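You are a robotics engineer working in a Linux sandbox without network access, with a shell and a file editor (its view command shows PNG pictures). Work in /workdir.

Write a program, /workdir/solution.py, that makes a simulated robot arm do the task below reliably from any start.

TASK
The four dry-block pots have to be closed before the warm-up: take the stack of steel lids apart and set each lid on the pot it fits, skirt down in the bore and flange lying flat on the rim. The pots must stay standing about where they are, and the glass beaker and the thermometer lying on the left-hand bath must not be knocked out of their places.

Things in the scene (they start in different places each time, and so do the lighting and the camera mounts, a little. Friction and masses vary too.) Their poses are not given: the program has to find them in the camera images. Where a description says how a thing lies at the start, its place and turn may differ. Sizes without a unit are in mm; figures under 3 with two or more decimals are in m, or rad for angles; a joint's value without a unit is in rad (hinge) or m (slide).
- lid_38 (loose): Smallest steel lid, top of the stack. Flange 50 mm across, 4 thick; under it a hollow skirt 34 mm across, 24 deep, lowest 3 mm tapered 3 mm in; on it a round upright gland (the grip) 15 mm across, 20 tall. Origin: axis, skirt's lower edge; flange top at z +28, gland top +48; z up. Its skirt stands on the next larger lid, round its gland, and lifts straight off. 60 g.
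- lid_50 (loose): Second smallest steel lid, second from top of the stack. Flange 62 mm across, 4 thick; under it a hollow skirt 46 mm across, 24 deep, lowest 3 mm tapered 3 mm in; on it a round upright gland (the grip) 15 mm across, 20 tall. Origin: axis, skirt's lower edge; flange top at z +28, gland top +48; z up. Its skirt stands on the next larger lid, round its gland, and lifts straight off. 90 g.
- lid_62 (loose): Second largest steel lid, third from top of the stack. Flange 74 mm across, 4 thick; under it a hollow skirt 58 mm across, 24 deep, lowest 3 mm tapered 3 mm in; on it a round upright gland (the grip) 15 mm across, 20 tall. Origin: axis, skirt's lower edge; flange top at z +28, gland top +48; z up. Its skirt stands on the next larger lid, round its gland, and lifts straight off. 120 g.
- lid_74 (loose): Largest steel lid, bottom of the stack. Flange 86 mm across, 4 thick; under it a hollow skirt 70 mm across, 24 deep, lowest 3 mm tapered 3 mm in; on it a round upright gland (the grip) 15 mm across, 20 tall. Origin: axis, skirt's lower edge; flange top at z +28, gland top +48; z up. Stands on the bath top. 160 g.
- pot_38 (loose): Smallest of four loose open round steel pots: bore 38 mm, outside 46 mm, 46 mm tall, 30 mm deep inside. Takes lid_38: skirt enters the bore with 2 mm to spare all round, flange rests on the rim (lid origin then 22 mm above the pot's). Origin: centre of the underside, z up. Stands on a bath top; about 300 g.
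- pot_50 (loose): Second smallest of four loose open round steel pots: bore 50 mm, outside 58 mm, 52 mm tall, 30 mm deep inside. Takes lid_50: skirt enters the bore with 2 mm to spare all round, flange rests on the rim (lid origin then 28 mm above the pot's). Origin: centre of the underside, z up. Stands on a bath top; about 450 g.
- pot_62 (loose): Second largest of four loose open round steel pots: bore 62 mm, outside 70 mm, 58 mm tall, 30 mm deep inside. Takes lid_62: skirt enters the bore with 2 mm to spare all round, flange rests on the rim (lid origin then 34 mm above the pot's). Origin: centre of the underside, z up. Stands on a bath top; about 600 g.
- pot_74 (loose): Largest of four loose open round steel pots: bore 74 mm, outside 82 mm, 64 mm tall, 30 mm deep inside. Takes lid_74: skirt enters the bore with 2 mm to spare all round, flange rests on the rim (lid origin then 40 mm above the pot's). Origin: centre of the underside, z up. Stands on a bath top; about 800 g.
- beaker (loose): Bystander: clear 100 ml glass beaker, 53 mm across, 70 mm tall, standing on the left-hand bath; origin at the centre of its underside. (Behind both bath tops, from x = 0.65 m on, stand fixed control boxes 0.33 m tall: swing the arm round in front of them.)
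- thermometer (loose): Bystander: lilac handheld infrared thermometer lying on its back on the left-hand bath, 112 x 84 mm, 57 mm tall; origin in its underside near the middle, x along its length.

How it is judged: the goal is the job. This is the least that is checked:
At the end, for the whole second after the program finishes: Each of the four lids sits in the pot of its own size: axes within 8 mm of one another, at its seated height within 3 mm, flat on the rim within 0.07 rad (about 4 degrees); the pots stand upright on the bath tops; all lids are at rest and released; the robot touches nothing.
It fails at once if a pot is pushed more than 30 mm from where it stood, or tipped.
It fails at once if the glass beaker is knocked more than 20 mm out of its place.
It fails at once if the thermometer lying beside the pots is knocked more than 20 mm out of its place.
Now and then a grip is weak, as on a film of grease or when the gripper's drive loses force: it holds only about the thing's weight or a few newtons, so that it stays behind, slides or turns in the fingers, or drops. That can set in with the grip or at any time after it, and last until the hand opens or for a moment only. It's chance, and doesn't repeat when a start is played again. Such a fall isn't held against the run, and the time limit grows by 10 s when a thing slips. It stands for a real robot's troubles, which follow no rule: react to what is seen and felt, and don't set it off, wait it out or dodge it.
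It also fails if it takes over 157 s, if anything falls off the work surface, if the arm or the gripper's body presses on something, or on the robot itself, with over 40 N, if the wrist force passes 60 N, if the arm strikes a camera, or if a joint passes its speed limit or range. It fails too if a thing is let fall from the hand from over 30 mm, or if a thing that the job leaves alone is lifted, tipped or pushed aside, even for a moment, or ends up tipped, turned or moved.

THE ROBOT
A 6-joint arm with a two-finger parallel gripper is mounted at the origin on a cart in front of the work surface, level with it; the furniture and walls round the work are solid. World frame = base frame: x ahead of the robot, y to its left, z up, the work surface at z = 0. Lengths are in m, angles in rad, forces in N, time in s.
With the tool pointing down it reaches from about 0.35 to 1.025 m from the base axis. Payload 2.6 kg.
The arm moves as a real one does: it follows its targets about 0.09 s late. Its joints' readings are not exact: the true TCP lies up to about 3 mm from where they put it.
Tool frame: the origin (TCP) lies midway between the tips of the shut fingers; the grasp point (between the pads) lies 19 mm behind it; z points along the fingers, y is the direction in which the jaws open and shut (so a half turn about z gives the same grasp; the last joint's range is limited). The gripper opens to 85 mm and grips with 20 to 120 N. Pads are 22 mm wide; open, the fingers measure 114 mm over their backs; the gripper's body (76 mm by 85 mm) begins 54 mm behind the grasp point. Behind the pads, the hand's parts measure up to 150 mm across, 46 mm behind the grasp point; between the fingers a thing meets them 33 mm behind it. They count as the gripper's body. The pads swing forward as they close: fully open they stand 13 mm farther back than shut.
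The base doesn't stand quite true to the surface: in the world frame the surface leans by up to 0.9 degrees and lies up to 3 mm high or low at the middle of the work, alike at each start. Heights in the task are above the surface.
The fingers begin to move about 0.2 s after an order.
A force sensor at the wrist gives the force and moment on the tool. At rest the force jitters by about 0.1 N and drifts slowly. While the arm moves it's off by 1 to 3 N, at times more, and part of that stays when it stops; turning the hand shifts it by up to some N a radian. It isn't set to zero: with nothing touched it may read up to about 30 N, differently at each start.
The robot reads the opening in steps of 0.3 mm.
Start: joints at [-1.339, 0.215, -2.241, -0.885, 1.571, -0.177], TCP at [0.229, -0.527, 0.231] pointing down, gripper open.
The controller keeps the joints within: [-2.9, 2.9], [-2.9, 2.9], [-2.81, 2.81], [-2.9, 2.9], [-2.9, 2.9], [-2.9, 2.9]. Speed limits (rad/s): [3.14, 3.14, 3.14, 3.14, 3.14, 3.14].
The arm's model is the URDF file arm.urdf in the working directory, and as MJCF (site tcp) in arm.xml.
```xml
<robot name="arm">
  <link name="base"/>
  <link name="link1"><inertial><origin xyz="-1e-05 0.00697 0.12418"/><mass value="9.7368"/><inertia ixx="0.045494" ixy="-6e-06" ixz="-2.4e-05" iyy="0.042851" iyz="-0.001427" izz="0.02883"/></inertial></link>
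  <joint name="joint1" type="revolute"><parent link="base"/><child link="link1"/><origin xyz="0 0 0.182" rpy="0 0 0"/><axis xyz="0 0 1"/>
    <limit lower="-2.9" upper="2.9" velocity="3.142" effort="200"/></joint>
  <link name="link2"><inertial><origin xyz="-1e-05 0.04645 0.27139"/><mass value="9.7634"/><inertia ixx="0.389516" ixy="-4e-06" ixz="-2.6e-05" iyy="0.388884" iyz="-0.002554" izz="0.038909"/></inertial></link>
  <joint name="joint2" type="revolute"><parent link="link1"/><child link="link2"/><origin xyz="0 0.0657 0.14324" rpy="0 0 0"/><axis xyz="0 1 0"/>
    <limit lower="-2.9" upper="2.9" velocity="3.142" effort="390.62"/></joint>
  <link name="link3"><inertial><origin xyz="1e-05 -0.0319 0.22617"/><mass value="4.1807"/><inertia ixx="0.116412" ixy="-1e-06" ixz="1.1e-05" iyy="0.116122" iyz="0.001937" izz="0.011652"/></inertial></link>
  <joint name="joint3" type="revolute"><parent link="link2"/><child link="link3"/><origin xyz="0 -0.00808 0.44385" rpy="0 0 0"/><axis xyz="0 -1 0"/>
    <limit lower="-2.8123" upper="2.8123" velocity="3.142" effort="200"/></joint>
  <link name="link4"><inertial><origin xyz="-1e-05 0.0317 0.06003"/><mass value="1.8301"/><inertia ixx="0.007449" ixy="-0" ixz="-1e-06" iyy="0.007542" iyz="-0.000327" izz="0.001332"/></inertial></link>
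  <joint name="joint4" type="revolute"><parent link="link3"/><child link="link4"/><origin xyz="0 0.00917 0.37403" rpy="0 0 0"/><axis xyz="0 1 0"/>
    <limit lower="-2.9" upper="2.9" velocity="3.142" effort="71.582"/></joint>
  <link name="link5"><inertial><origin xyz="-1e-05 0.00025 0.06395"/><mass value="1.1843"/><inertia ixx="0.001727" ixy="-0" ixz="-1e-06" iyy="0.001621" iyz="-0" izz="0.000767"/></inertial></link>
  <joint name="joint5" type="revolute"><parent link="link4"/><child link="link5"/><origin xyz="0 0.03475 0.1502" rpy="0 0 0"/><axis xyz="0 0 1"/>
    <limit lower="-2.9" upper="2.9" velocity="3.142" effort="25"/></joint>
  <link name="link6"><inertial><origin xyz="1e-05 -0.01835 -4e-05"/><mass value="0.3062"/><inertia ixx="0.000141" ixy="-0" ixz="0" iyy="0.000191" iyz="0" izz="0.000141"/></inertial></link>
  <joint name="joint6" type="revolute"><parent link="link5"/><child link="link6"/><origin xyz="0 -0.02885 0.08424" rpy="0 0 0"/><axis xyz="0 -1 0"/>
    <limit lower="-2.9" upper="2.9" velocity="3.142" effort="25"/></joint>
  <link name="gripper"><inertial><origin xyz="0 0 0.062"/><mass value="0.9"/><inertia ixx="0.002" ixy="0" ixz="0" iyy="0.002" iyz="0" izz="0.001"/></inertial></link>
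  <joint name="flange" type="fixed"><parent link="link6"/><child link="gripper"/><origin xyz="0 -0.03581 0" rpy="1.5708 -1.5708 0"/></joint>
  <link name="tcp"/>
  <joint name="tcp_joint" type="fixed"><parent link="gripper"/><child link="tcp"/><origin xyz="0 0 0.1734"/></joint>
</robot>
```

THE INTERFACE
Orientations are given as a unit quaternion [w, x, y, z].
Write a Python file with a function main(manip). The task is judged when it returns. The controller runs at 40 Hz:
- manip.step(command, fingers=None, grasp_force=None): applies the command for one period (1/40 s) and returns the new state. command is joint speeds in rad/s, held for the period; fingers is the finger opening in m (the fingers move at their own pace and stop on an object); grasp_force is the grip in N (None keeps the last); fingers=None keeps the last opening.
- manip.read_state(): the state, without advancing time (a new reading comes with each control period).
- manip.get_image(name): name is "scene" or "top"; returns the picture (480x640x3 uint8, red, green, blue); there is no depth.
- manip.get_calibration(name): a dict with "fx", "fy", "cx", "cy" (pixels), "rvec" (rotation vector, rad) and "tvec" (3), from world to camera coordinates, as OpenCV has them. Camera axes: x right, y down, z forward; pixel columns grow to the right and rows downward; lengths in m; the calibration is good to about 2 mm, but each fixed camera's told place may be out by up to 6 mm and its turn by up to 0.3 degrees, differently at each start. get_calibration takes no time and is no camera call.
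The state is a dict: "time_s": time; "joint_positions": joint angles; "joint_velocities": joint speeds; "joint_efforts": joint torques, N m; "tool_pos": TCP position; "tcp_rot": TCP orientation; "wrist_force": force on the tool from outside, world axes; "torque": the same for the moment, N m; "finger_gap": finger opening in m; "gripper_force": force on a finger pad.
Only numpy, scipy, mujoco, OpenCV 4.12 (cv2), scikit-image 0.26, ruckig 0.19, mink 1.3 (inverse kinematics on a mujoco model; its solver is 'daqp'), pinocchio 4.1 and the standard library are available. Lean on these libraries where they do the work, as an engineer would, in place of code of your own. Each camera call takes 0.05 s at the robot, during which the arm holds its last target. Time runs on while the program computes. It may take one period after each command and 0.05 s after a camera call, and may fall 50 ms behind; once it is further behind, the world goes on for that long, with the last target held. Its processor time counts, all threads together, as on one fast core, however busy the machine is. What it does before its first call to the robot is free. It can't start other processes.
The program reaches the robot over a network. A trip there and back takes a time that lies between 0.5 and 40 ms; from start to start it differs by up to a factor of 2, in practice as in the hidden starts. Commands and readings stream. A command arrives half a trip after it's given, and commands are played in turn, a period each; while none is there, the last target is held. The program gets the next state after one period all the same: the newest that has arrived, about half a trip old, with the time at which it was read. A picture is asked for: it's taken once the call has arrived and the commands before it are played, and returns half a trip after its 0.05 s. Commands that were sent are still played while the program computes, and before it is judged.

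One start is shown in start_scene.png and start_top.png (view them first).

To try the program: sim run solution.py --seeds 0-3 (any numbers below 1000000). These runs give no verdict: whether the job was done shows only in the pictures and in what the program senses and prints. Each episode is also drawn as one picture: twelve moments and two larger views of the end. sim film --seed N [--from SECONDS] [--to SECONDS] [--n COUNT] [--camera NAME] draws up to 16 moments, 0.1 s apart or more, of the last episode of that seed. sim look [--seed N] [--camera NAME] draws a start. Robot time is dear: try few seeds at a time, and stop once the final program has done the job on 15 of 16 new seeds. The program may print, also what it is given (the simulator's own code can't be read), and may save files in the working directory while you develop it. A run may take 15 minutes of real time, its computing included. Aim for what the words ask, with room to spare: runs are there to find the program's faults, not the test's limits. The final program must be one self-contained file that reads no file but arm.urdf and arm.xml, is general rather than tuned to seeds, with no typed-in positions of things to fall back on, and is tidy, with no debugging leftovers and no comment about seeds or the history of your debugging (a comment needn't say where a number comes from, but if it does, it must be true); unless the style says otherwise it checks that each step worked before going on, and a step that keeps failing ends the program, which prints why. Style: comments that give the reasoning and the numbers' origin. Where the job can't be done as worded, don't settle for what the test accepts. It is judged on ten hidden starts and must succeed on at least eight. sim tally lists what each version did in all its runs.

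```bash
cd /workdir; ls -la; cat arm.xml; sim --help; nproc
```

View /workdir/start_scene.png

View /workdir/start_top.png

```text
total 768
drwxr-xr-x  3 agent agent   4096 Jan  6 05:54 .
drwxr-xr-x 23 root  root    4096 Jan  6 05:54 ..
-rw-r--r--  1 agent agent   3045 Jan  1  1970 arm.urdf
-rw-r--r--  1 agent agent   2092 Jan  1  1970 arm.xml
drwxr-xr-x  2 agent agent   4096 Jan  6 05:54 pics
-rw-r--r--  1 agent agent 363079 Jan  1  1970 start_scene.png
-rw-r--r--  1 agent agent 398115 Jan  1  1970 start_top.png
<mujoco model="arm">
  <compiler angle="radian" eulerseq="XYZ"/>
  <worldbody>
    <body name="link1" pos="0 0 0.182" euler="0 0 0">
      <joint name="joint1" axis="0 0 1" range="-2.9 2.9" armature="3.66"/>
      <inertial pos="-1e-05 0.00697 0.12418" mass="9.7368" fullinertia="0.045494 0.042851 0.02883 -6e-06 -2.4e-05 -0.001427"/>
      <body name="link2" pos="0 0.0657 0.14324" euler="0 0 0">
        <joint name="joint2" axis="0 1 0" range="-2.9 2.9" armature="9.1"/>
        <inertial pos="-1e-05 0.04645 0.27139" mass="9.7634" fullinertia="0.389516 0.388884 0.038909 -4e-06 -2.6e-05 -0.002554"/>
        <body name="link3" pos="0 -0.00808 0.44385" euler="0 0 0">
          <joint name="joint3" axis="0 -1 0" range="-2.8123 2.8123" armature="3.07"/>
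          <inertial pos="1e-05 -0.0319 0.22617" mass="4.1807" fullinertia="0.116412 0.116122 0.011652 -1e-06 1.1e-05 0.001937"/>
          <body name="link4" pos="0 0.00917 0.37403" euler="0 0 0">
            <joint name="joint4" axis="0 1 0" range="-2.9 2.9" armature="0.421"/>
            <inertial pos="-1e-05 0.0317 0.06003" mass="1.8301" fullinertia="0.007449 0.007542 0.001332 -0 -1e-06 -0.000327"/>
            <body name="link5" pos="0 0.03475 0.1502" euler="0 0 0">
              <joint name="joint5" axis="0 0 1" range="-2.9 2.9" armature="0.151"/>
              <inertial pos="-1e-05 0.00025 0.06395" mass="1.1843" fullinertia="0.001727 0.001621 0.000767 -0 -1e-06 -0"/>
              <body name="link6" pos="0 -0.02885 0.08424" euler="0 0 0">
                <joint name="joint6" axis="0 -1 0" range="-2.9 2.9" armature="0.138"/>
                <inertial pos="1e-05 -0.01835 -4e-05" mass="0.3062" fullinertia="0.000141 0.000191 0.000141 -0 0 0"/>
                <body name="gripper" pos="0 -0.03581 0" euler="1.5708 -1.5708 0">
                  <inertial pos="0 0 0.062" mass="0.9" diaginertia="0.002 0.002 0.001"/>
                  <site name="tcp" pos="0 0 0.1734"/>
                </body>
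              </body>
            </body>
          </body>
        </body>
      </body>
    </body>
  </worldbody>
</mujoco>usage: sim [-h] {run,look,film,tally} ...

positional arguments:
  {run,look,film,tally}

options:
  -h, --help            show this help message and exit
4
```

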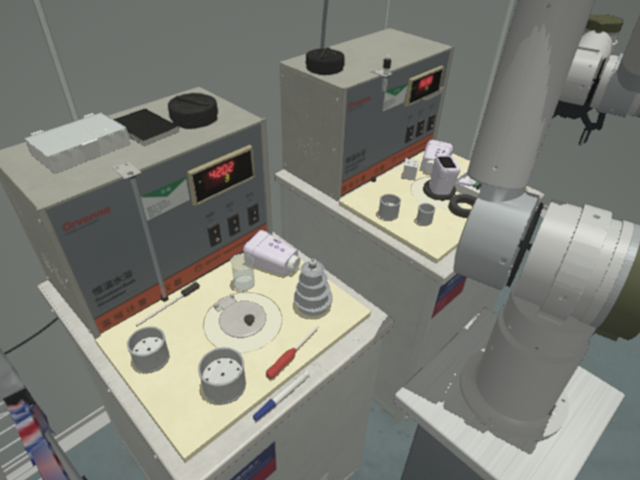

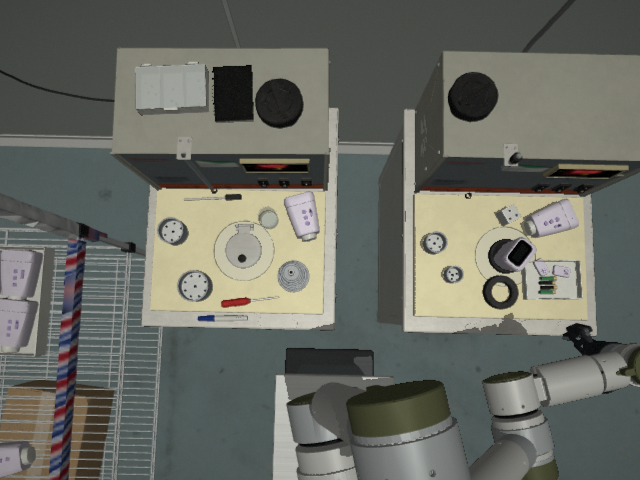

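```bash
cd /workdir; for c in run look film tally; do sim $c --help; done; for s in 0 1 2 3 4 5; do sim look --seed $s --camera top; sim look --seed $s --camera scene; done; ls pics; sim tally
```

```text
usage: sim run [-h] [--seeds SEEDS] [--film] program

positional arguments:
  program

options:
  -h, --help     show this help message and exit
  --seeds SEEDS
  --film
usage: sim look [-h] [--seed SEED] [--camera CAMERA]

options:
  -h, --help       show this help message and exit
  --seed SEED
  --camera CAMERA
usage: sim film [-h] [--seed SEED] [--from START] [--to STOP] [--n N]
                [--camera CAMERA]

options:
  -h, --help       show this help message and exit
  --seed SEED
  --from START
  --to STOP
  --n N
  --camera CAMERA
usage: sim tally [-h] [program]

positional arguments:
  program

options:
  -h, --help  show this help message and exit
picture: /workdir/pics/look_1.png
picture: /workdir/pics/look_2.png
picture: /workdir/pics/look_3.png
picture: /workdir/pics/look_4.png
picture: /workdir/pics/look_5.png
picture: /workdir/pics/look_6.png
picture: /workdir/pics/look_7.png
picture: /workdir/pics/look_8.png
picture: /workdir/pics/look_9.png
picture: /workdir/pics/look_10.png
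picture: /workdir/pics/look_11.png
picture: /workdir/pics/look_12.png
look_1.png
look_10.png
look_11.png
look_12.png
look_2.png
look_3.png
look_4.png
look_5.png
look_6.png
look_7.png
look_8.png
look_9.png
no runs yet
```

```bash
cd /workdir; python -c "
import cv2,numpy as np
ims=[cv2.imread(f'pics/look_{i}.png') for i in range(1,13)]
print([i.shape for i in ims])
t=[cv2.resize(i[150:350,120:620],None,fx=2,fy=2,interpolation=cv2.INTER_CUBIC) for i in ims[0::2]]
cv2.imwrite('m_top.png',np.vstack([np.hstack(t[i:i+2]) for i in (0,2,4)]))
s=ims[1::2]
cv2.imwrite('m_scene.png',np.vstack([np.hstack(s[i:i+3]) for i in (0,3)]))
"
```

View /workdir/m_top.png

View /workdir/m_scene.png

```text
[(480, 640, 3), (480, 640, 3), (480, 640, 3), (480, 640, 3), (480, 640, 3), (480, 640, 3), (480, 640, 3), (480, 640, 3), (480, 640, 3), (480, 640, 3), (480, 640, 3), (480, 640, 3)]
```

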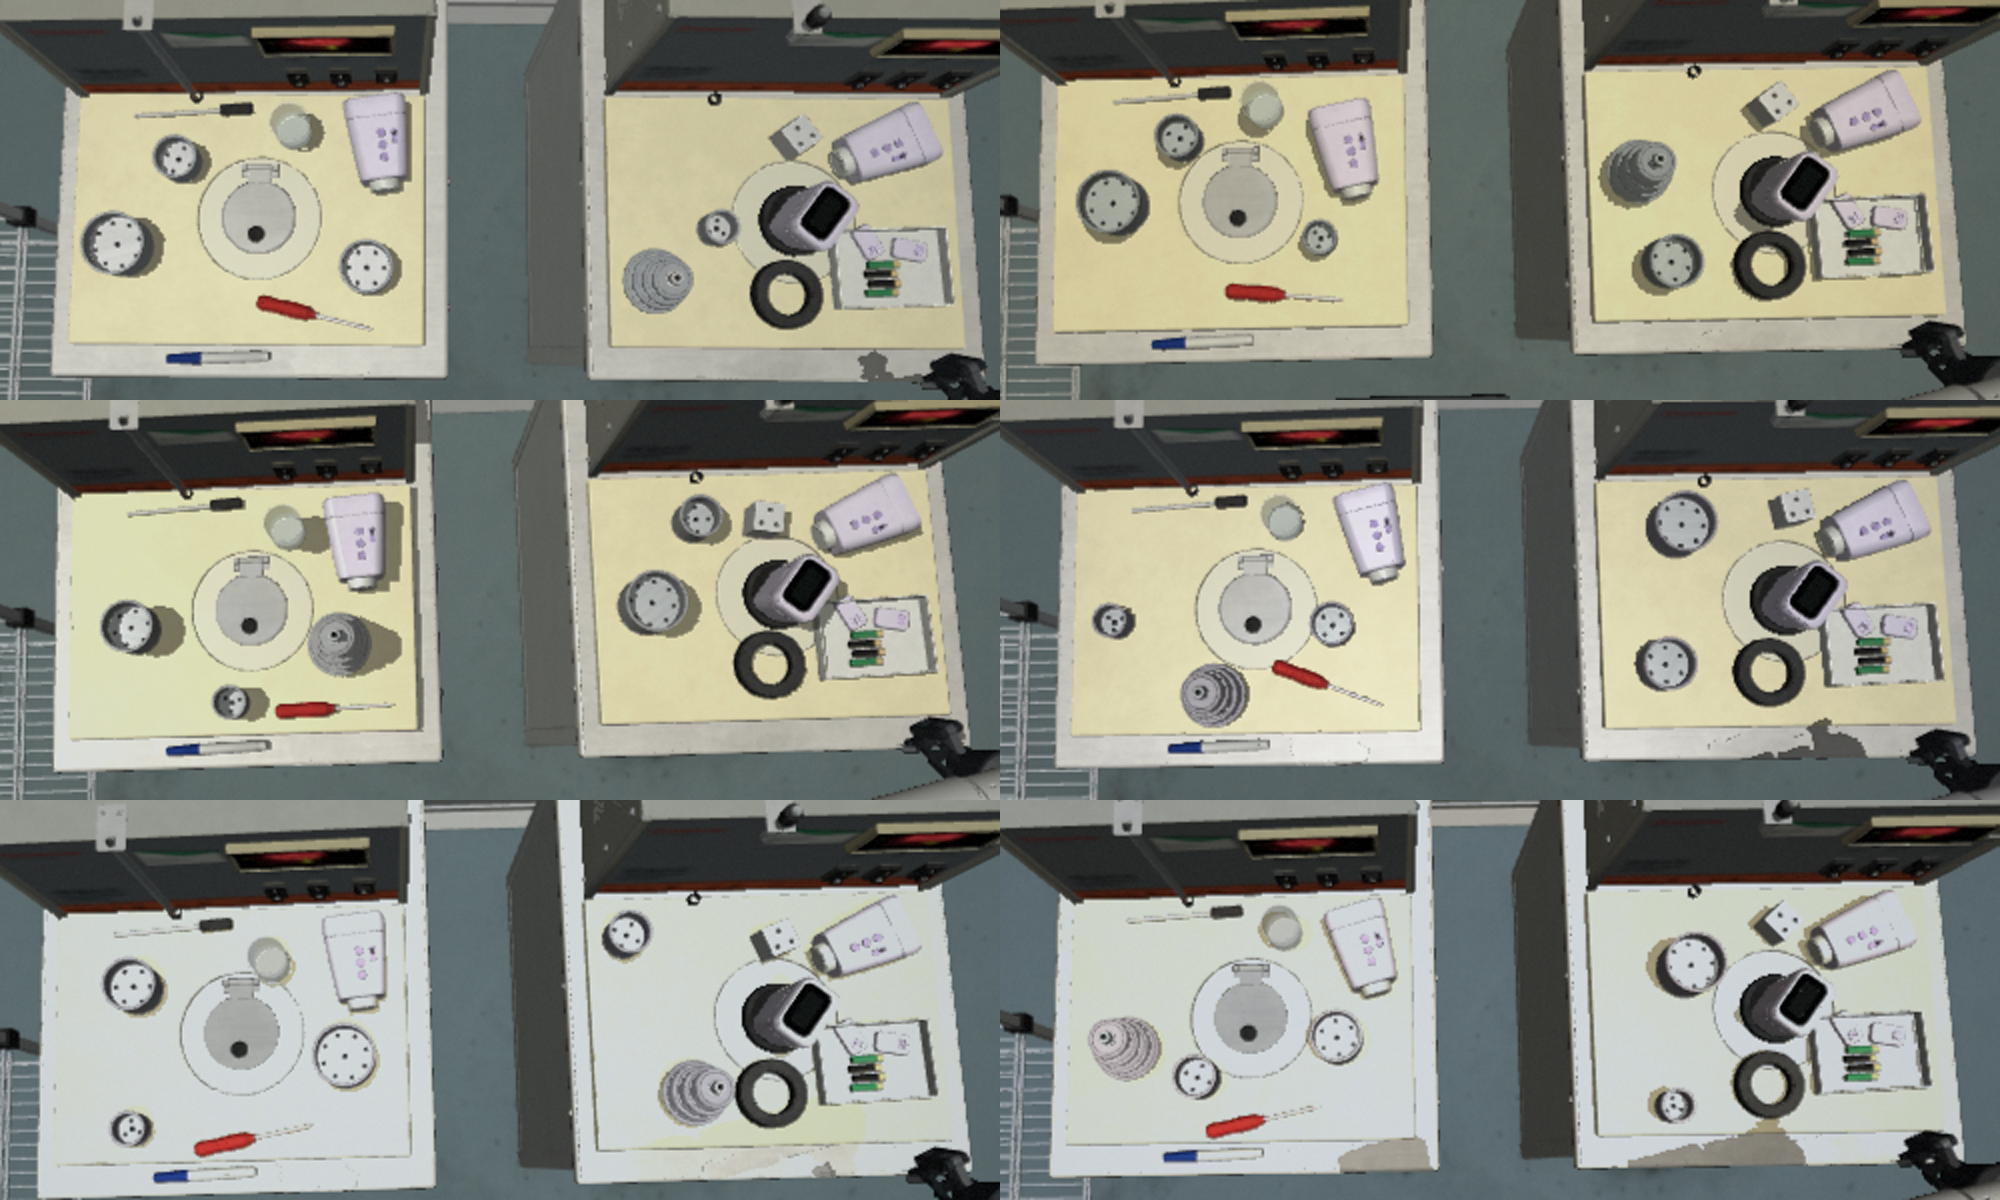

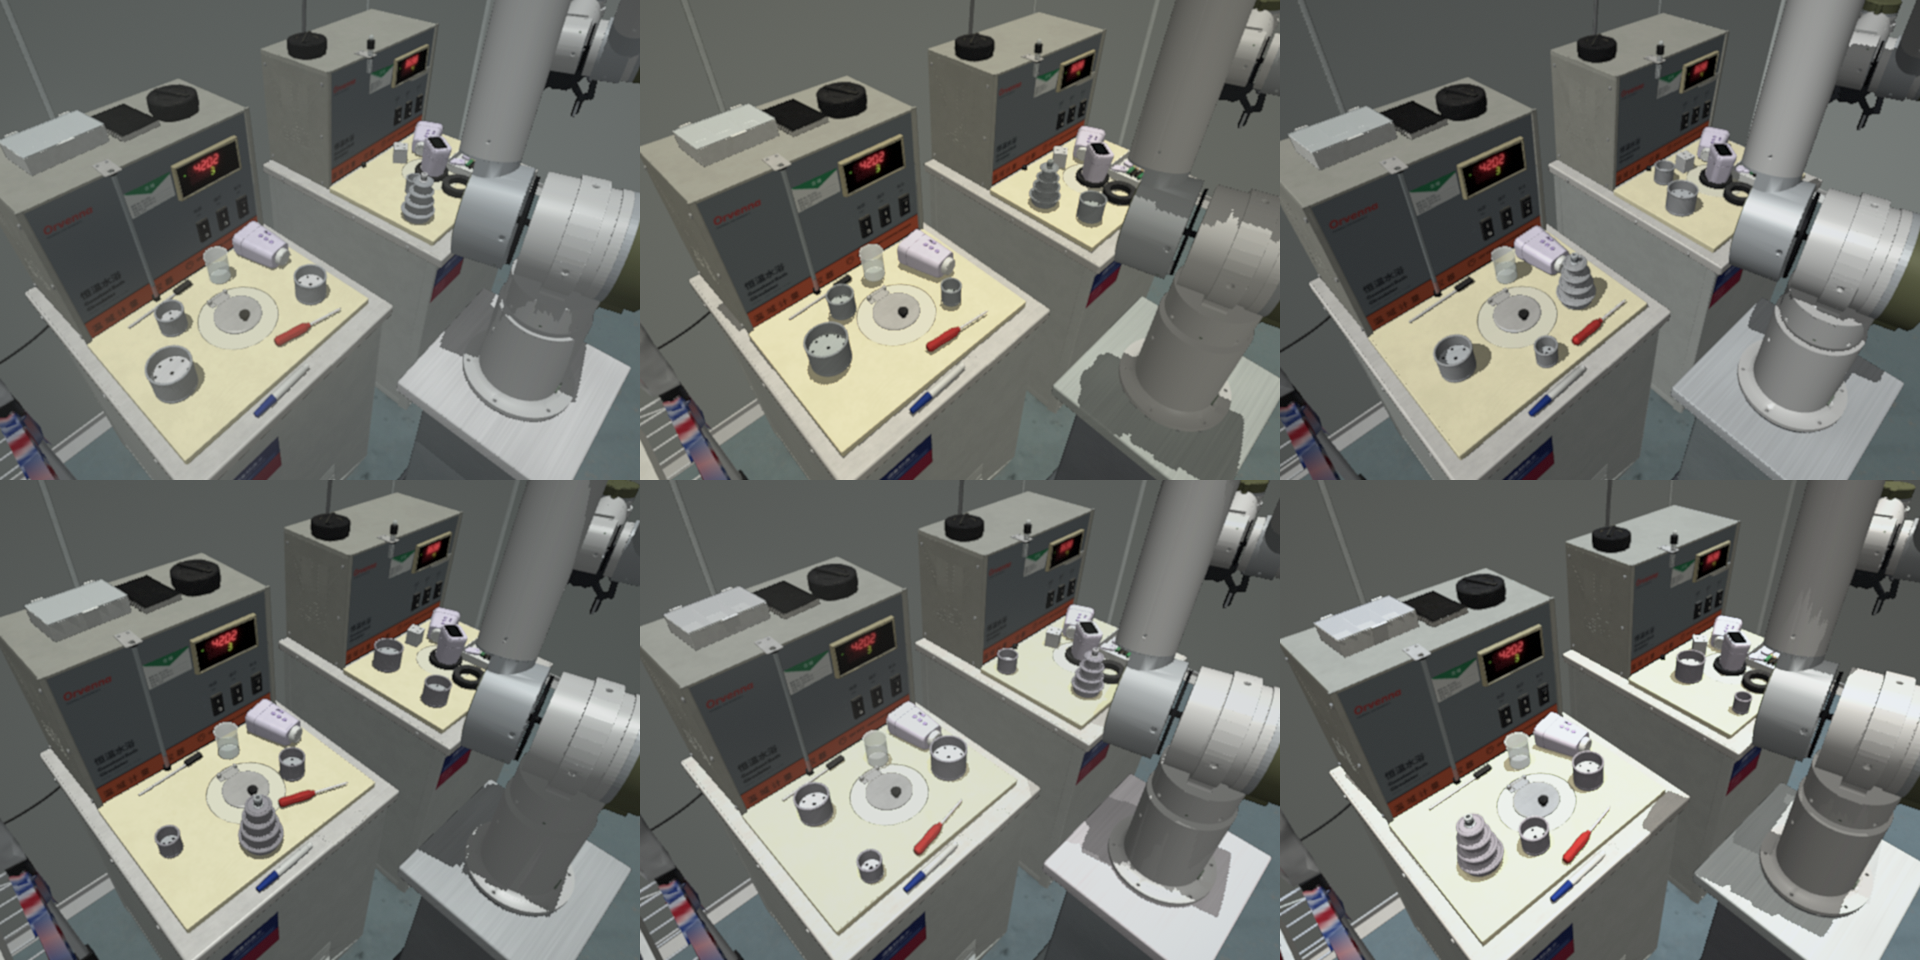

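```bash
cd /workdir; mkdir -p data; cat > cap.py <<'E'
import numpy as np, pickle, time, os
def main(m):
    d={'state':m.read_state()}
    for c in('top','scene'):
        d[c]=[m.get_image(c) for _ in range(2)]; d[c+'_cal']=m.get_calibration(c)
    n=len(os.listdir('data'))
    k='%.5f'%abs(d['top_cal']['tvec'][0])
    pickle.dump(d,open(f'data/c_{k}.pkl','wb'))
    print(k,d['state'],d['top_cal'],d['scene_cal'])
E
time sim run cap.py --seeds 0-11; ls data
```

```text
seed 0: ran (1.54 s)
  peaks (forces smoothed over 0.04 s; joint_speed as a share of its limit): {'wrist_N': 0.38, 'joint_speed': 0.0}
  printed:
    0.06738 {'time_s': 0.0, 'joint_positions': array([-1.33833603,  0.22101299, -2.24116016, -0.88060677,  1.57084333,
           -0.17755412]), 'joint_velocities': array([ 0.00079179,  0.00223358, -0.00761871,  0.00223059, -0.00220882,
            0.00020368]), 'joint_efforts': array([-9.03377495e-01, -3.49679417e+01,  3.17014020e+01, -6.58429325e+00,
           -1.02832582e-02,  5.23823760e-03]), 'tool_pos': array([ 0.22879143, -0.52561146,  0.22675067]), 'tcp_rot': array([-0.00371888,  0.83623614, -0.54834307, -0.0038947 ]), 'wrist_force': array([ 2.86766765,  5.31856653, -8.89628124]), 'torque': array([ 0.16767362, -0.01347144,  0.0474691 ]), 'gripper_force': 0.0, 'finger_gap': 0.08554199999999999} {'fx': 513.980438781157, 'fy': 513.980438781157, 'cx': 319.32237045906913, 'cy': 251.31376420647223, 'rvec': array([ 2.14104604, -2.13582487,  0.16538138]), 'tvec': array([0.06737639, 0.50146192, 1.31379593])} {'fx': 471.5647719725779, 'fy': 471.5647719725779, 'cx': 314.0529744822841, 'cy': 239.9591287409935, 'rvec': array([ 0.93780161, -2.41547733,  1.07627971]), 'tvec': array([0.3641761 , 0.2367343 , 0.86387671])}
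seed 1: ran (1.54 s)
  peaks (forces smoothed over 0.04 s; joint_speed as a share of its limit): {'wrist_N': 0.38, 'joint_speed': 0.0}
  printed:
    0.06027 {'time_s': 0.0, 'joint_positions': array([-1.33831073,  0.22103618, -2.24119545, -0.88063196,  1.57085048,
           -0.17748719]), 'joint_velocities': array([-0.00082917,  0.00337624, -0.00727299,  0.0031086 ,  0.0023018 ,
            0.00224895]), 'joint_efforts': array([-9.00459253e-01, -3.49855883e+01,  3.17080624e+01, -6.58229475e+00,
            4.58745179e-03,  1.23871315e-02]), 'tool_pos': array([ 0.22880294, -0.52559069,  0.22672695]), 'tcp_rot': array([-0.00373274,  0.83622464, -0.54836044, -0.0039045 ]), 'wrist_force': array([ 0.7386765 , -5.20801569, -2.29774093]), 'torque': array([0.02444613, 0.00980667, 0.00746713]), 'gripper_force': 0.0, 'finger_gap': 0.08554199999999999} {'fx': 513.980438781157, 'fy': 513.980438781157, 'cx': 319.32237045906913, 'cy': 251.31376420647223, 'rvec': array([ 2.13242887, -2.17388099,  0.14365513]), 'tvec': array([0.06027442, 0.46701225, 1.32155536])} {'fx': 471.5647719725779, 'fy': 471.5647719725779, 'cx': 314.0529744822841, 'cy': 239.9591287409935, 'rvec': array([ 1.004956  , -2.38213786,  1.07323133]), 'tvec': array([0.4010461 , 0.25565056, 0.85594177])}
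seed 2: ran (1.57 s)
  peaks (forces smoothed over 0.04 s; joint_speed as a share of its limit): {'wrist_N': 0.38, 'joint_speed': 0.0}
  printed:
    0.07102 {'time_s': 0.0, 'joint_positions': array([-1.33827667,  0.22103704, -2.24117917, -0.88060913,  1.57082295,
           -0.17746689]), 'joint_velocities': array([-0.00112148,  0.00191274, -0.00378072,  0.0040519 ,  0.00116601,
           -0.00151991]), 'joint_efforts': array([-9.03329151e-01, -3.49974505e+01,  3.17008761e+01, -6.58456152e+00,
           -9.06217340e-03, -9.83832502e-03]), 'tool_pos': array([ 0.22881517, -0.5255874 ,  0.22672877]), 'tcp_rot': array([-0.00372518,  0.83622844, -0.54835462, -0.00391676]), 'wrist_force': array([-0.2161344 , -1.87138807, -7.67118606]), 'torque': array([ 0.05080278, -0.11183802,  0.02786689]), 'gripper_force': 0.0, 'finger_gap': 0.08554199999999999} {'fx': 513.980438781157, 'fy': 513.980438781157, 'cx': 319.32237045906913, 'cy': 251.31376420647223, 'rvec': array([ 2.10514759, -2.16921517,  0.15349753]), 'tvec': array([0.07102079, 0.48374651, 1.34156011])} {'fx': 471.5647719725779, 'fy': 471.5647719725779, 'cx': 314.0529744822841, 'cy': 239.9591287409935, 'rvec': array([ 0.99684779, -2.39704721,  1.07618976]), 'tvec': array([0.36317886, 0.25309292, 0.8674787 ])}
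seed 3: ran (1.57 s)
  peaks (forces smoothed over 0.04 s; joint_speed as a share of its limit): {'wrist_N': 0.38, 'joint_speed': 0.0}
  printed:
    0.06212 {'time_s': 0.0, 'joint_positions': array([-1.33830121,  0.22103249, -2.24120445, -0.88061201,  1.57088453,
           -0.17750052]), 'joint_velocities': array([-0.00150751,  0.00413421, -0.00501481,  0.0045185 , -0.00071738,
           -0.00096944]), 'joint_efforts': array([-9.14592376e-01, -3.50173803e+01,  3.16978443e+01, -6.56946387e+00,
           -2.71186678e-03, -2.07448957e-03]), 'tool_pos': array([ 0.22881371, -0.52557768,  0.2267202 ]), 'tcp_rot': array([-0.00375379,  0.8362308 , -0.54835093, -0.00390197]), 'wrist_force': array([2.55224895, 0.08579577, 0.42597059]), 'torque': array([-0.01327418, -0.03177271,  0.02888793]), 'gripper_force': 0.0, 'finger_gap': 0.08554199999999999} {'fx': 513.980438781157, 'fy': 513.980438781157, 'cx': 319.32237045906913, 'cy': 251.31376420647223, 'rvec': array([ 2.13125782, -2.15904949,  0.14146245]), 'tvec': array([0.06212048, 0.48153351, 1.34095275])} {'fx': 471.5647719725779, 'fy': 471.5647719725779, 'cx': 314.0529744822841, 'cy': 239.9591287409935, 'rvec': array([ 1.0349899 , -2.38360392,  1.08386627]), 'tvec': array([0.37577376, 0.26785344, 0.86864127])}
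seed 4: ran (1.55 s)
  peaks (forces smoothed over 0.04 s; joint_speed as a share of its limit): {'wrist_N': 0.38, 'joint_speed': 0.0}
  printed:
    0.06288 {'time_s': 0.0, 'joint_positions': array([-1.33830476,  0.22103724, -2.24118632, -0.88059172,  1.57085576,
           -0.17750225]), 'joint_velocities': array([-0.00063655,  0.0035181 , -0.00593806,  0.00215986, -0.00133621,
            0.00076126]), 'joint_efforts': array([-9.05676037e-01, -3.50078919e+01,  3.16977841e+01, -6.57922491e+00,
           -2.10971128e-02, -7.50873071e-03]), 'tool_pos': array([ 0.22880616, -0.52558424,  0.22672128]), 'tcp_rot': array([-0.00374573,  0.83623032, -0.54835162, -0.00391436]), 'wrist_force': array([-6.46091   , -0.62775994, -1.90410022]), 'torque': array([-0.02899887,  0.17388101,  0.06351629]), 'gripper_force': 0.0, 'finger_gap': 0.08554199999999999} {'fx': 513.980438781157, 'fy': 513.980438781157, 'cx': 319.32237045906913, 'cy': 251.31376420647223, 'rvec': array([ 2.10409419, -2.17424487,  0.17234399]), 'tvec': array([0.06287595, 0.50279635, 1.30512158])} {'fx': 471.5647719725779, 'fy': 471.5647719725779, 'cx': 314.0529744822841, 'cy': 239.9591287409935, 'rvec': array([ 0.99780736, -2.4066504 ,  1.07634431]), 'tvec': array([0.38364101, 0.25776221, 0.88540482])}
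seed 5: ran (1.55 s)
  peaks (forces smoothed over 0.04 s; joint_speed as a share of its limit): {'wrist_N': 0.38, 'joint_speed': 0.0}
  printed:
    0.06268 {'time_s': 0.0, 'joint_positions': array([-1.3382993 ,  0.22101041, -2.2411929 , -0.8806506 ,  1.57086056,
           -0.17753404]), 'joint_velocities': array([ 0.00025658,  0.00543688, -0.00641411,  0.00111403,  0.00046812,
            0.00016682]), 'joint_efforts': array([-9.04344926e-01, -3.50325561e+01,  3.16843051e+01, -6.57302237e+00,
           -2.47089552e-02,  6.12051337e-03]), 'tool_pos': array([ 0.22881321, -0.52559568,  0.226747  ]), 'tcp_rot': array([-0.00372033,  0.83624071, -0.54833617, -0.00388392]), 'wrist_force': array([ 1.13673768, -6.22647174, -1.24650947]), 'torque': array([-0.44042132, -0.04843507, -0.17495147]), 'gripper_force': 0.0, 'finger_gap': 0.08554199999999999} {'fx': 513.980438781157, 'fy': 513.980438781157, 'cx': 319.32237045906913, 'cy': 251.31376420647223, 'rvec': array([ 2.11317293, -2.15589277,  0.17390767]), 'tvec': array([0.06267814, 0.49004531, 1.33547225])} {'fx': 471.5647719725779, 'fy': 471.5647719725779, 'cx': 314.0529744822841, 'cy': 239.9591287409935, 'rvec': array([ 0.98571103, -2.36048233,  1.10527575]), 'tvec': array([0.40212462, 0.27011602, 0.85720856])}
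seed 6: ran (1.54 s)
  peaks (forces smoothed over 0.04 s; joint_speed as a share of its limit): {'wrist_N': 0.38, 'joint_speed': 0.0}
  printed:
    0.03524 {'time_s': 0.0, 'joint_positions': array([-1.3383383 ,  0.22100625, -2.24119381, -0.88062287,  1.57081454,
           -0.17747125]), 'joint_velocities': array([-0.00164755,  0.004984  , -0.00509865,  0.00197478, -0.00100527,
            0.00093613]), 'joint_efforts': array([-9.09860640e-01, -3.50093122e+01,  3.16999857e+01, -6.56661382e+00,
            3.81685967e-03,  5.87286977e-03]), 'tool_pos': array([ 0.22878049, -0.52560056,  0.22674249]), 'tcp_rot': array([-0.00371199,  0.83621281, -0.54837859, -0.00390868]), 'wrist_force': array([-2.69655617,  7.1389662 ,  0.7787329 ]), 'torque': array([ 0.21960224,  0.09524081, -0.21274662]), 'gripper_force': 0.0, 'finger_gap': 0.08554199999999999} {'fx': 513.980438781157, 'fy': 513.980438781157, 'cx': 319.32237045906913, 'cy': 251.31376420647223, 'rvec': array([ 2.16488116, -2.11491166,  0.15249845]), 'tvec': array([0.03524186, 0.48004743, 1.3420294 ])} {'fx': 471.5647719725779, 'fy': 471.5647719725779, 'cx': 314.0529744822841, 'cy': 239.9591287409935, 'rvec': array([ 0.9548345 , -2.40186089,  1.07918081]), 'tvec': array([0.40172337, 0.25884602, 0.88146563])}
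seed 7: ran (1.53 s)
  peaks (forces smoothed over 0.04 s; joint_speed as a share of its limit): {'wrist_N': 0.38, 'joint_speed': 0.0}
  printed:
    0.03944 {'time_s': 0.0, 'joint_positions': array([-1.33832903,  0.2210381 , -2.2411992 , -0.88066032,  1.57085596,
           -0.17752585]), 'joint_velocities': array([-0.00131509,  0.00305158, -0.00514748,  0.00341726,  0.00168934,
           -0.00115127]), 'joint_efforts': array([-9.06025468e-01, -3.49941398e+01,  3.16890782e+01, -6.55378002e+00,
           -1.93736133e-02, -1.88594211e-02]), 'tool_pos': array([ 0.22879566, -0.52559909,  0.22673068]), 'tcp_rot': array([-0.00372705,  0.83623026, -0.54835198, -0.00389428]), 'wrist_force': array([ 1.51244178, -5.00231265,  0.53094562]), 'torque': array([-0.10513088, -0.0456616 , -0.06336007]), 'gripper_force': 0.0, 'finger_gap': 0.08554199999999999} {'fx': 513.980438781157, 'fy': 513.980438781157, 'cx': 319.32237045906913, 'cy': 251.31376420647223, 'rvec': array([ 2.14306737, -2.17454067,  0.17469441]), 'tvec': array([0.0394419 , 0.4781564 , 1.31570321])} {'fx': 471.5647719725779, 'fy': 471.5647719725779, 'cx': 314.0529744822841, 'cy': 239.9591287409935, 'rvec': array([ 0.97956193, -2.35829423,  1.1112041 ]), 'tvec': array([0.37189031, 0.27027501, 0.85407968])}
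seed 8: ran (1.55 s)
  peaks (forces smoothed over 0.04 s; joint_speed as a share of its limit): {'wrist_N': 0.38, 'joint_speed': 0.0}
  printed:
    0.05908 {'time_s': 0.0, 'joint_positions': array([-1.33830913,  0.2210207 , -2.24123892, -0.88059489,  1.5708733 ,
           -0.17746334]), 'joint_velocities': array([-0.00119054,  0.00372245, -0.0051601 ,  0.00323804, -0.00020721,
            0.00077552]), 'joint_efforts': array([-9.08048140e-01, -3.50201344e+01,  3.16778788e+01, -6.55418878e+00,
           -2.27638414e-02, -4.87473050e-03]), 'tool_pos': array([ 0.22880204, -0.5255594 ,  0.22670679]), 'tcp_rot': array([-0.00376334,  0.83621836, -0.5483697 , -0.00392034]), 'wrist_force': array([-0.1556621 ,  0.1358402 ,  4.56935793]), 'torque': array([ 0.06577986, -0.0126888 ,  0.00577558]), 'gripper_force': 0.0, 'finger_gap': 0.08554199999999999} {'fx': 513.980438781157, 'fy': 513.980438781157, 'cx': 319.32237045906913, 'cy': 251.31376420647223, 'rvec': array([ 2.10635239, -2.16705876,  0.18877609]), 'tvec': array([0.05907617, 0.49249128, 1.32628943])} {'fx': 471.5647719725779, 'fy': 471.5647719725779, 'cx': 314.0529744822841, 'cy': 239.9591287409935, 'rvec': array([ 1.03219692, -2.34988285,  1.1066532 ]), 'tvec': array([0.37853573, 0.2868996 , 0.8754994 ])}
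seed 9: ran (1.54 s)
  peaks (forces smoothed over 0.04 s; joint_speed as a share of its limit): {'wrist_N': 0.38, 'joint_speed': 0.0}
  printed:
    0.06771 {'time_s': 0.0, 'joint_positions': array([-1.33827867,  0.22100049, -2.24115354, -0.88056397,  1.5708158 ,
           -0.17748374]), 'joint_velocities': array([-0.00205473,  0.00222121, -0.00596176,  0.00305885,  0.0001464 ,
           -0.00091688]), 'joint_efforts': array([-9.14544021e-01, -3.50005415e+01,  3.17013771e+01, -6.59130770e+00,
           -2.22848958e-02,  1.74992359e-02]), 'tool_pos': array([ 0.22881392, -0.52559444,  0.22675088]), 'tcp_rot': array([-0.00371677,  0.83623255, -0.54834842, -0.003913  ]), 'wrist_force': array([-2.75457876, -1.83221135, -3.82673014]), 'torque': array([-0.05394128, -0.00238869,  0.03249743]), 'gripper_force': 0.0, 'finger_gap': 0.08554199999999999} {'fx': 513.980438781157, 'fy': 513.980438781157, 'cx': 319.32237045906913, 'cy': 251.31376420647223, 'rvec': array([ 2.13534863, -2.11624503,  0.16065898]), 'tvec': array([0.06771404, 0.49341635, 1.33039053])} {'fx': 471.5647719725779, 'fy': 471.5647719725779, 'cx': 314.0529744822841, 'cy': 239.9591287409935, 'rvec': array([ 0.92575668, -2.40230479,  1.12766734]), 'tvec': array([0.36769   , 0.25117218, 0.88172976])}
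seed 10: ran (1.55 s)
  peaks (forces smoothed over 0.04 s; joint_speed as a share of its limit): {'wrist_N': 0.38, 'joint_speed': 0.0}
  printed:
    0.04931 {'time_s': 0.0, 'joint_positions': array([-1.33831105,  0.22106251, -2.24119324, -0.8805937 ,  1.570863  ,
           -0.17752149]), 'joint_velocities': array([ 0.00038017,  0.00365701, -0.00381648,  0.00241628,  0.00033113,
            0.00031644]), 'joint_efforts': array([-9.14147667e-01, -3.50134263e+01,  3.16877537e+01, -6.56717014e+00,
            8.23250925e-03,  3.98471147e-04]), 'tool_pos': array([ 0.22880322, -0.52557974,  0.22670426]), 'tcp_rot': array([-0.00375879,  0.83623379, -0.54834617, -0.00392279]), 'wrist_force': array([1.88104075, 9.29740099, 5.41774123]), 'torque': array([-0.1390319 ,  0.23042722, -0.33207571]), 'gripper_force': 0.0, 'finger_gap': 0.08554199999999999} {'fx': 513.980438781157, 'fy': 513.980438781157, 'cx': 319.32237045906913, 'cy': 251.31376420647223, 'rvec': array([ 2.11548414, -2.17764657,  0.16957995]), 'tvec': array([0.04931057, 0.48353536, 1.34490534])} {'fx': 471.5647719725779, 'fy': 471.5647719725779, 'cx': 314.0529744822841, 'cy': 239.9591287409935, 'rvec': array([ 1.03821725, -2.36009492,  1.10605161]), 'tvec': array([0.37371109, 0.26606889, 0.86646318])}
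seed 11: ran (1.57 s)
  peaks (forces smoothed over 0.04 s; joint_speed as a share of its limit): {'wrist_N': 0.38, 'joint_speed': 0.0}
  printed:
    0.05351 {'time_s': 0.0, 'joint_positions': array([-1.33828014,  0.2210276 , -2.24122886, -0.88067601,  1.57086363,
           -0.17746599]), 'joint_velocities': array([ 0.0005864 ,  0.00234092, -0.00736418,  0.00122794, -0.00060256,
           -0.00032762]), 'joint_efforts': array([-9.15422871e-01, -3.50141300e+01,  3.16795870e+01, -6.55556798e+00,
           -3.69765330e-03, -2.85980136e-02]), 'tool_pos': array([ 0.22882061, -0.52557683,  0.22672641]), 'tcp_rot': array([-0.00373081,  0.83622724, -0.54835657, -0.0038931 ]), 'wrist_force': array([-4.19739479,  2.73233617, -3.27747608]), 'torque': array([ 0.02460349, -0.00671737, -0.02826435]), 'gripper_force': 0.0, 'finger_gap': 0.08554199999999999} {'fx': 513.980438781157, 'fy': 513.980438781157, 'cx': 319.32237045906913, 'cy': 251.31376420647223, 'rvec': array([ 2.13827746, -2.11773226,  0.18126107]), 'tvec': array([0.05351095, 0.50131038, 1.30178233])} {'fx': 471.5647719725779, 'fy': 471.5647719725779, 'cx': 314.0529744822841, 'cy': 239.9591287409935, 'rvec': array([ 1.04131347, -2.38210434,  1.08022626]), 'tvec': array([0.37439193, 0.2589398 , 0.88934161])}
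12 run
c_0.03524.pkl
c_0.03944.pkl
c_0.04931.pkl
c_0.05351.pkl
c_0.05908.pkl
c_0.06027.pkl
c_0.06212.pkl
c_0.06268.pkl
c_0.06288.pkl
c_0.06738.pkl
c_0.06771.pkl
c_0.07102.pkl

real	0m45.140s
user	0m0.036s
sys	0m0.012s
```

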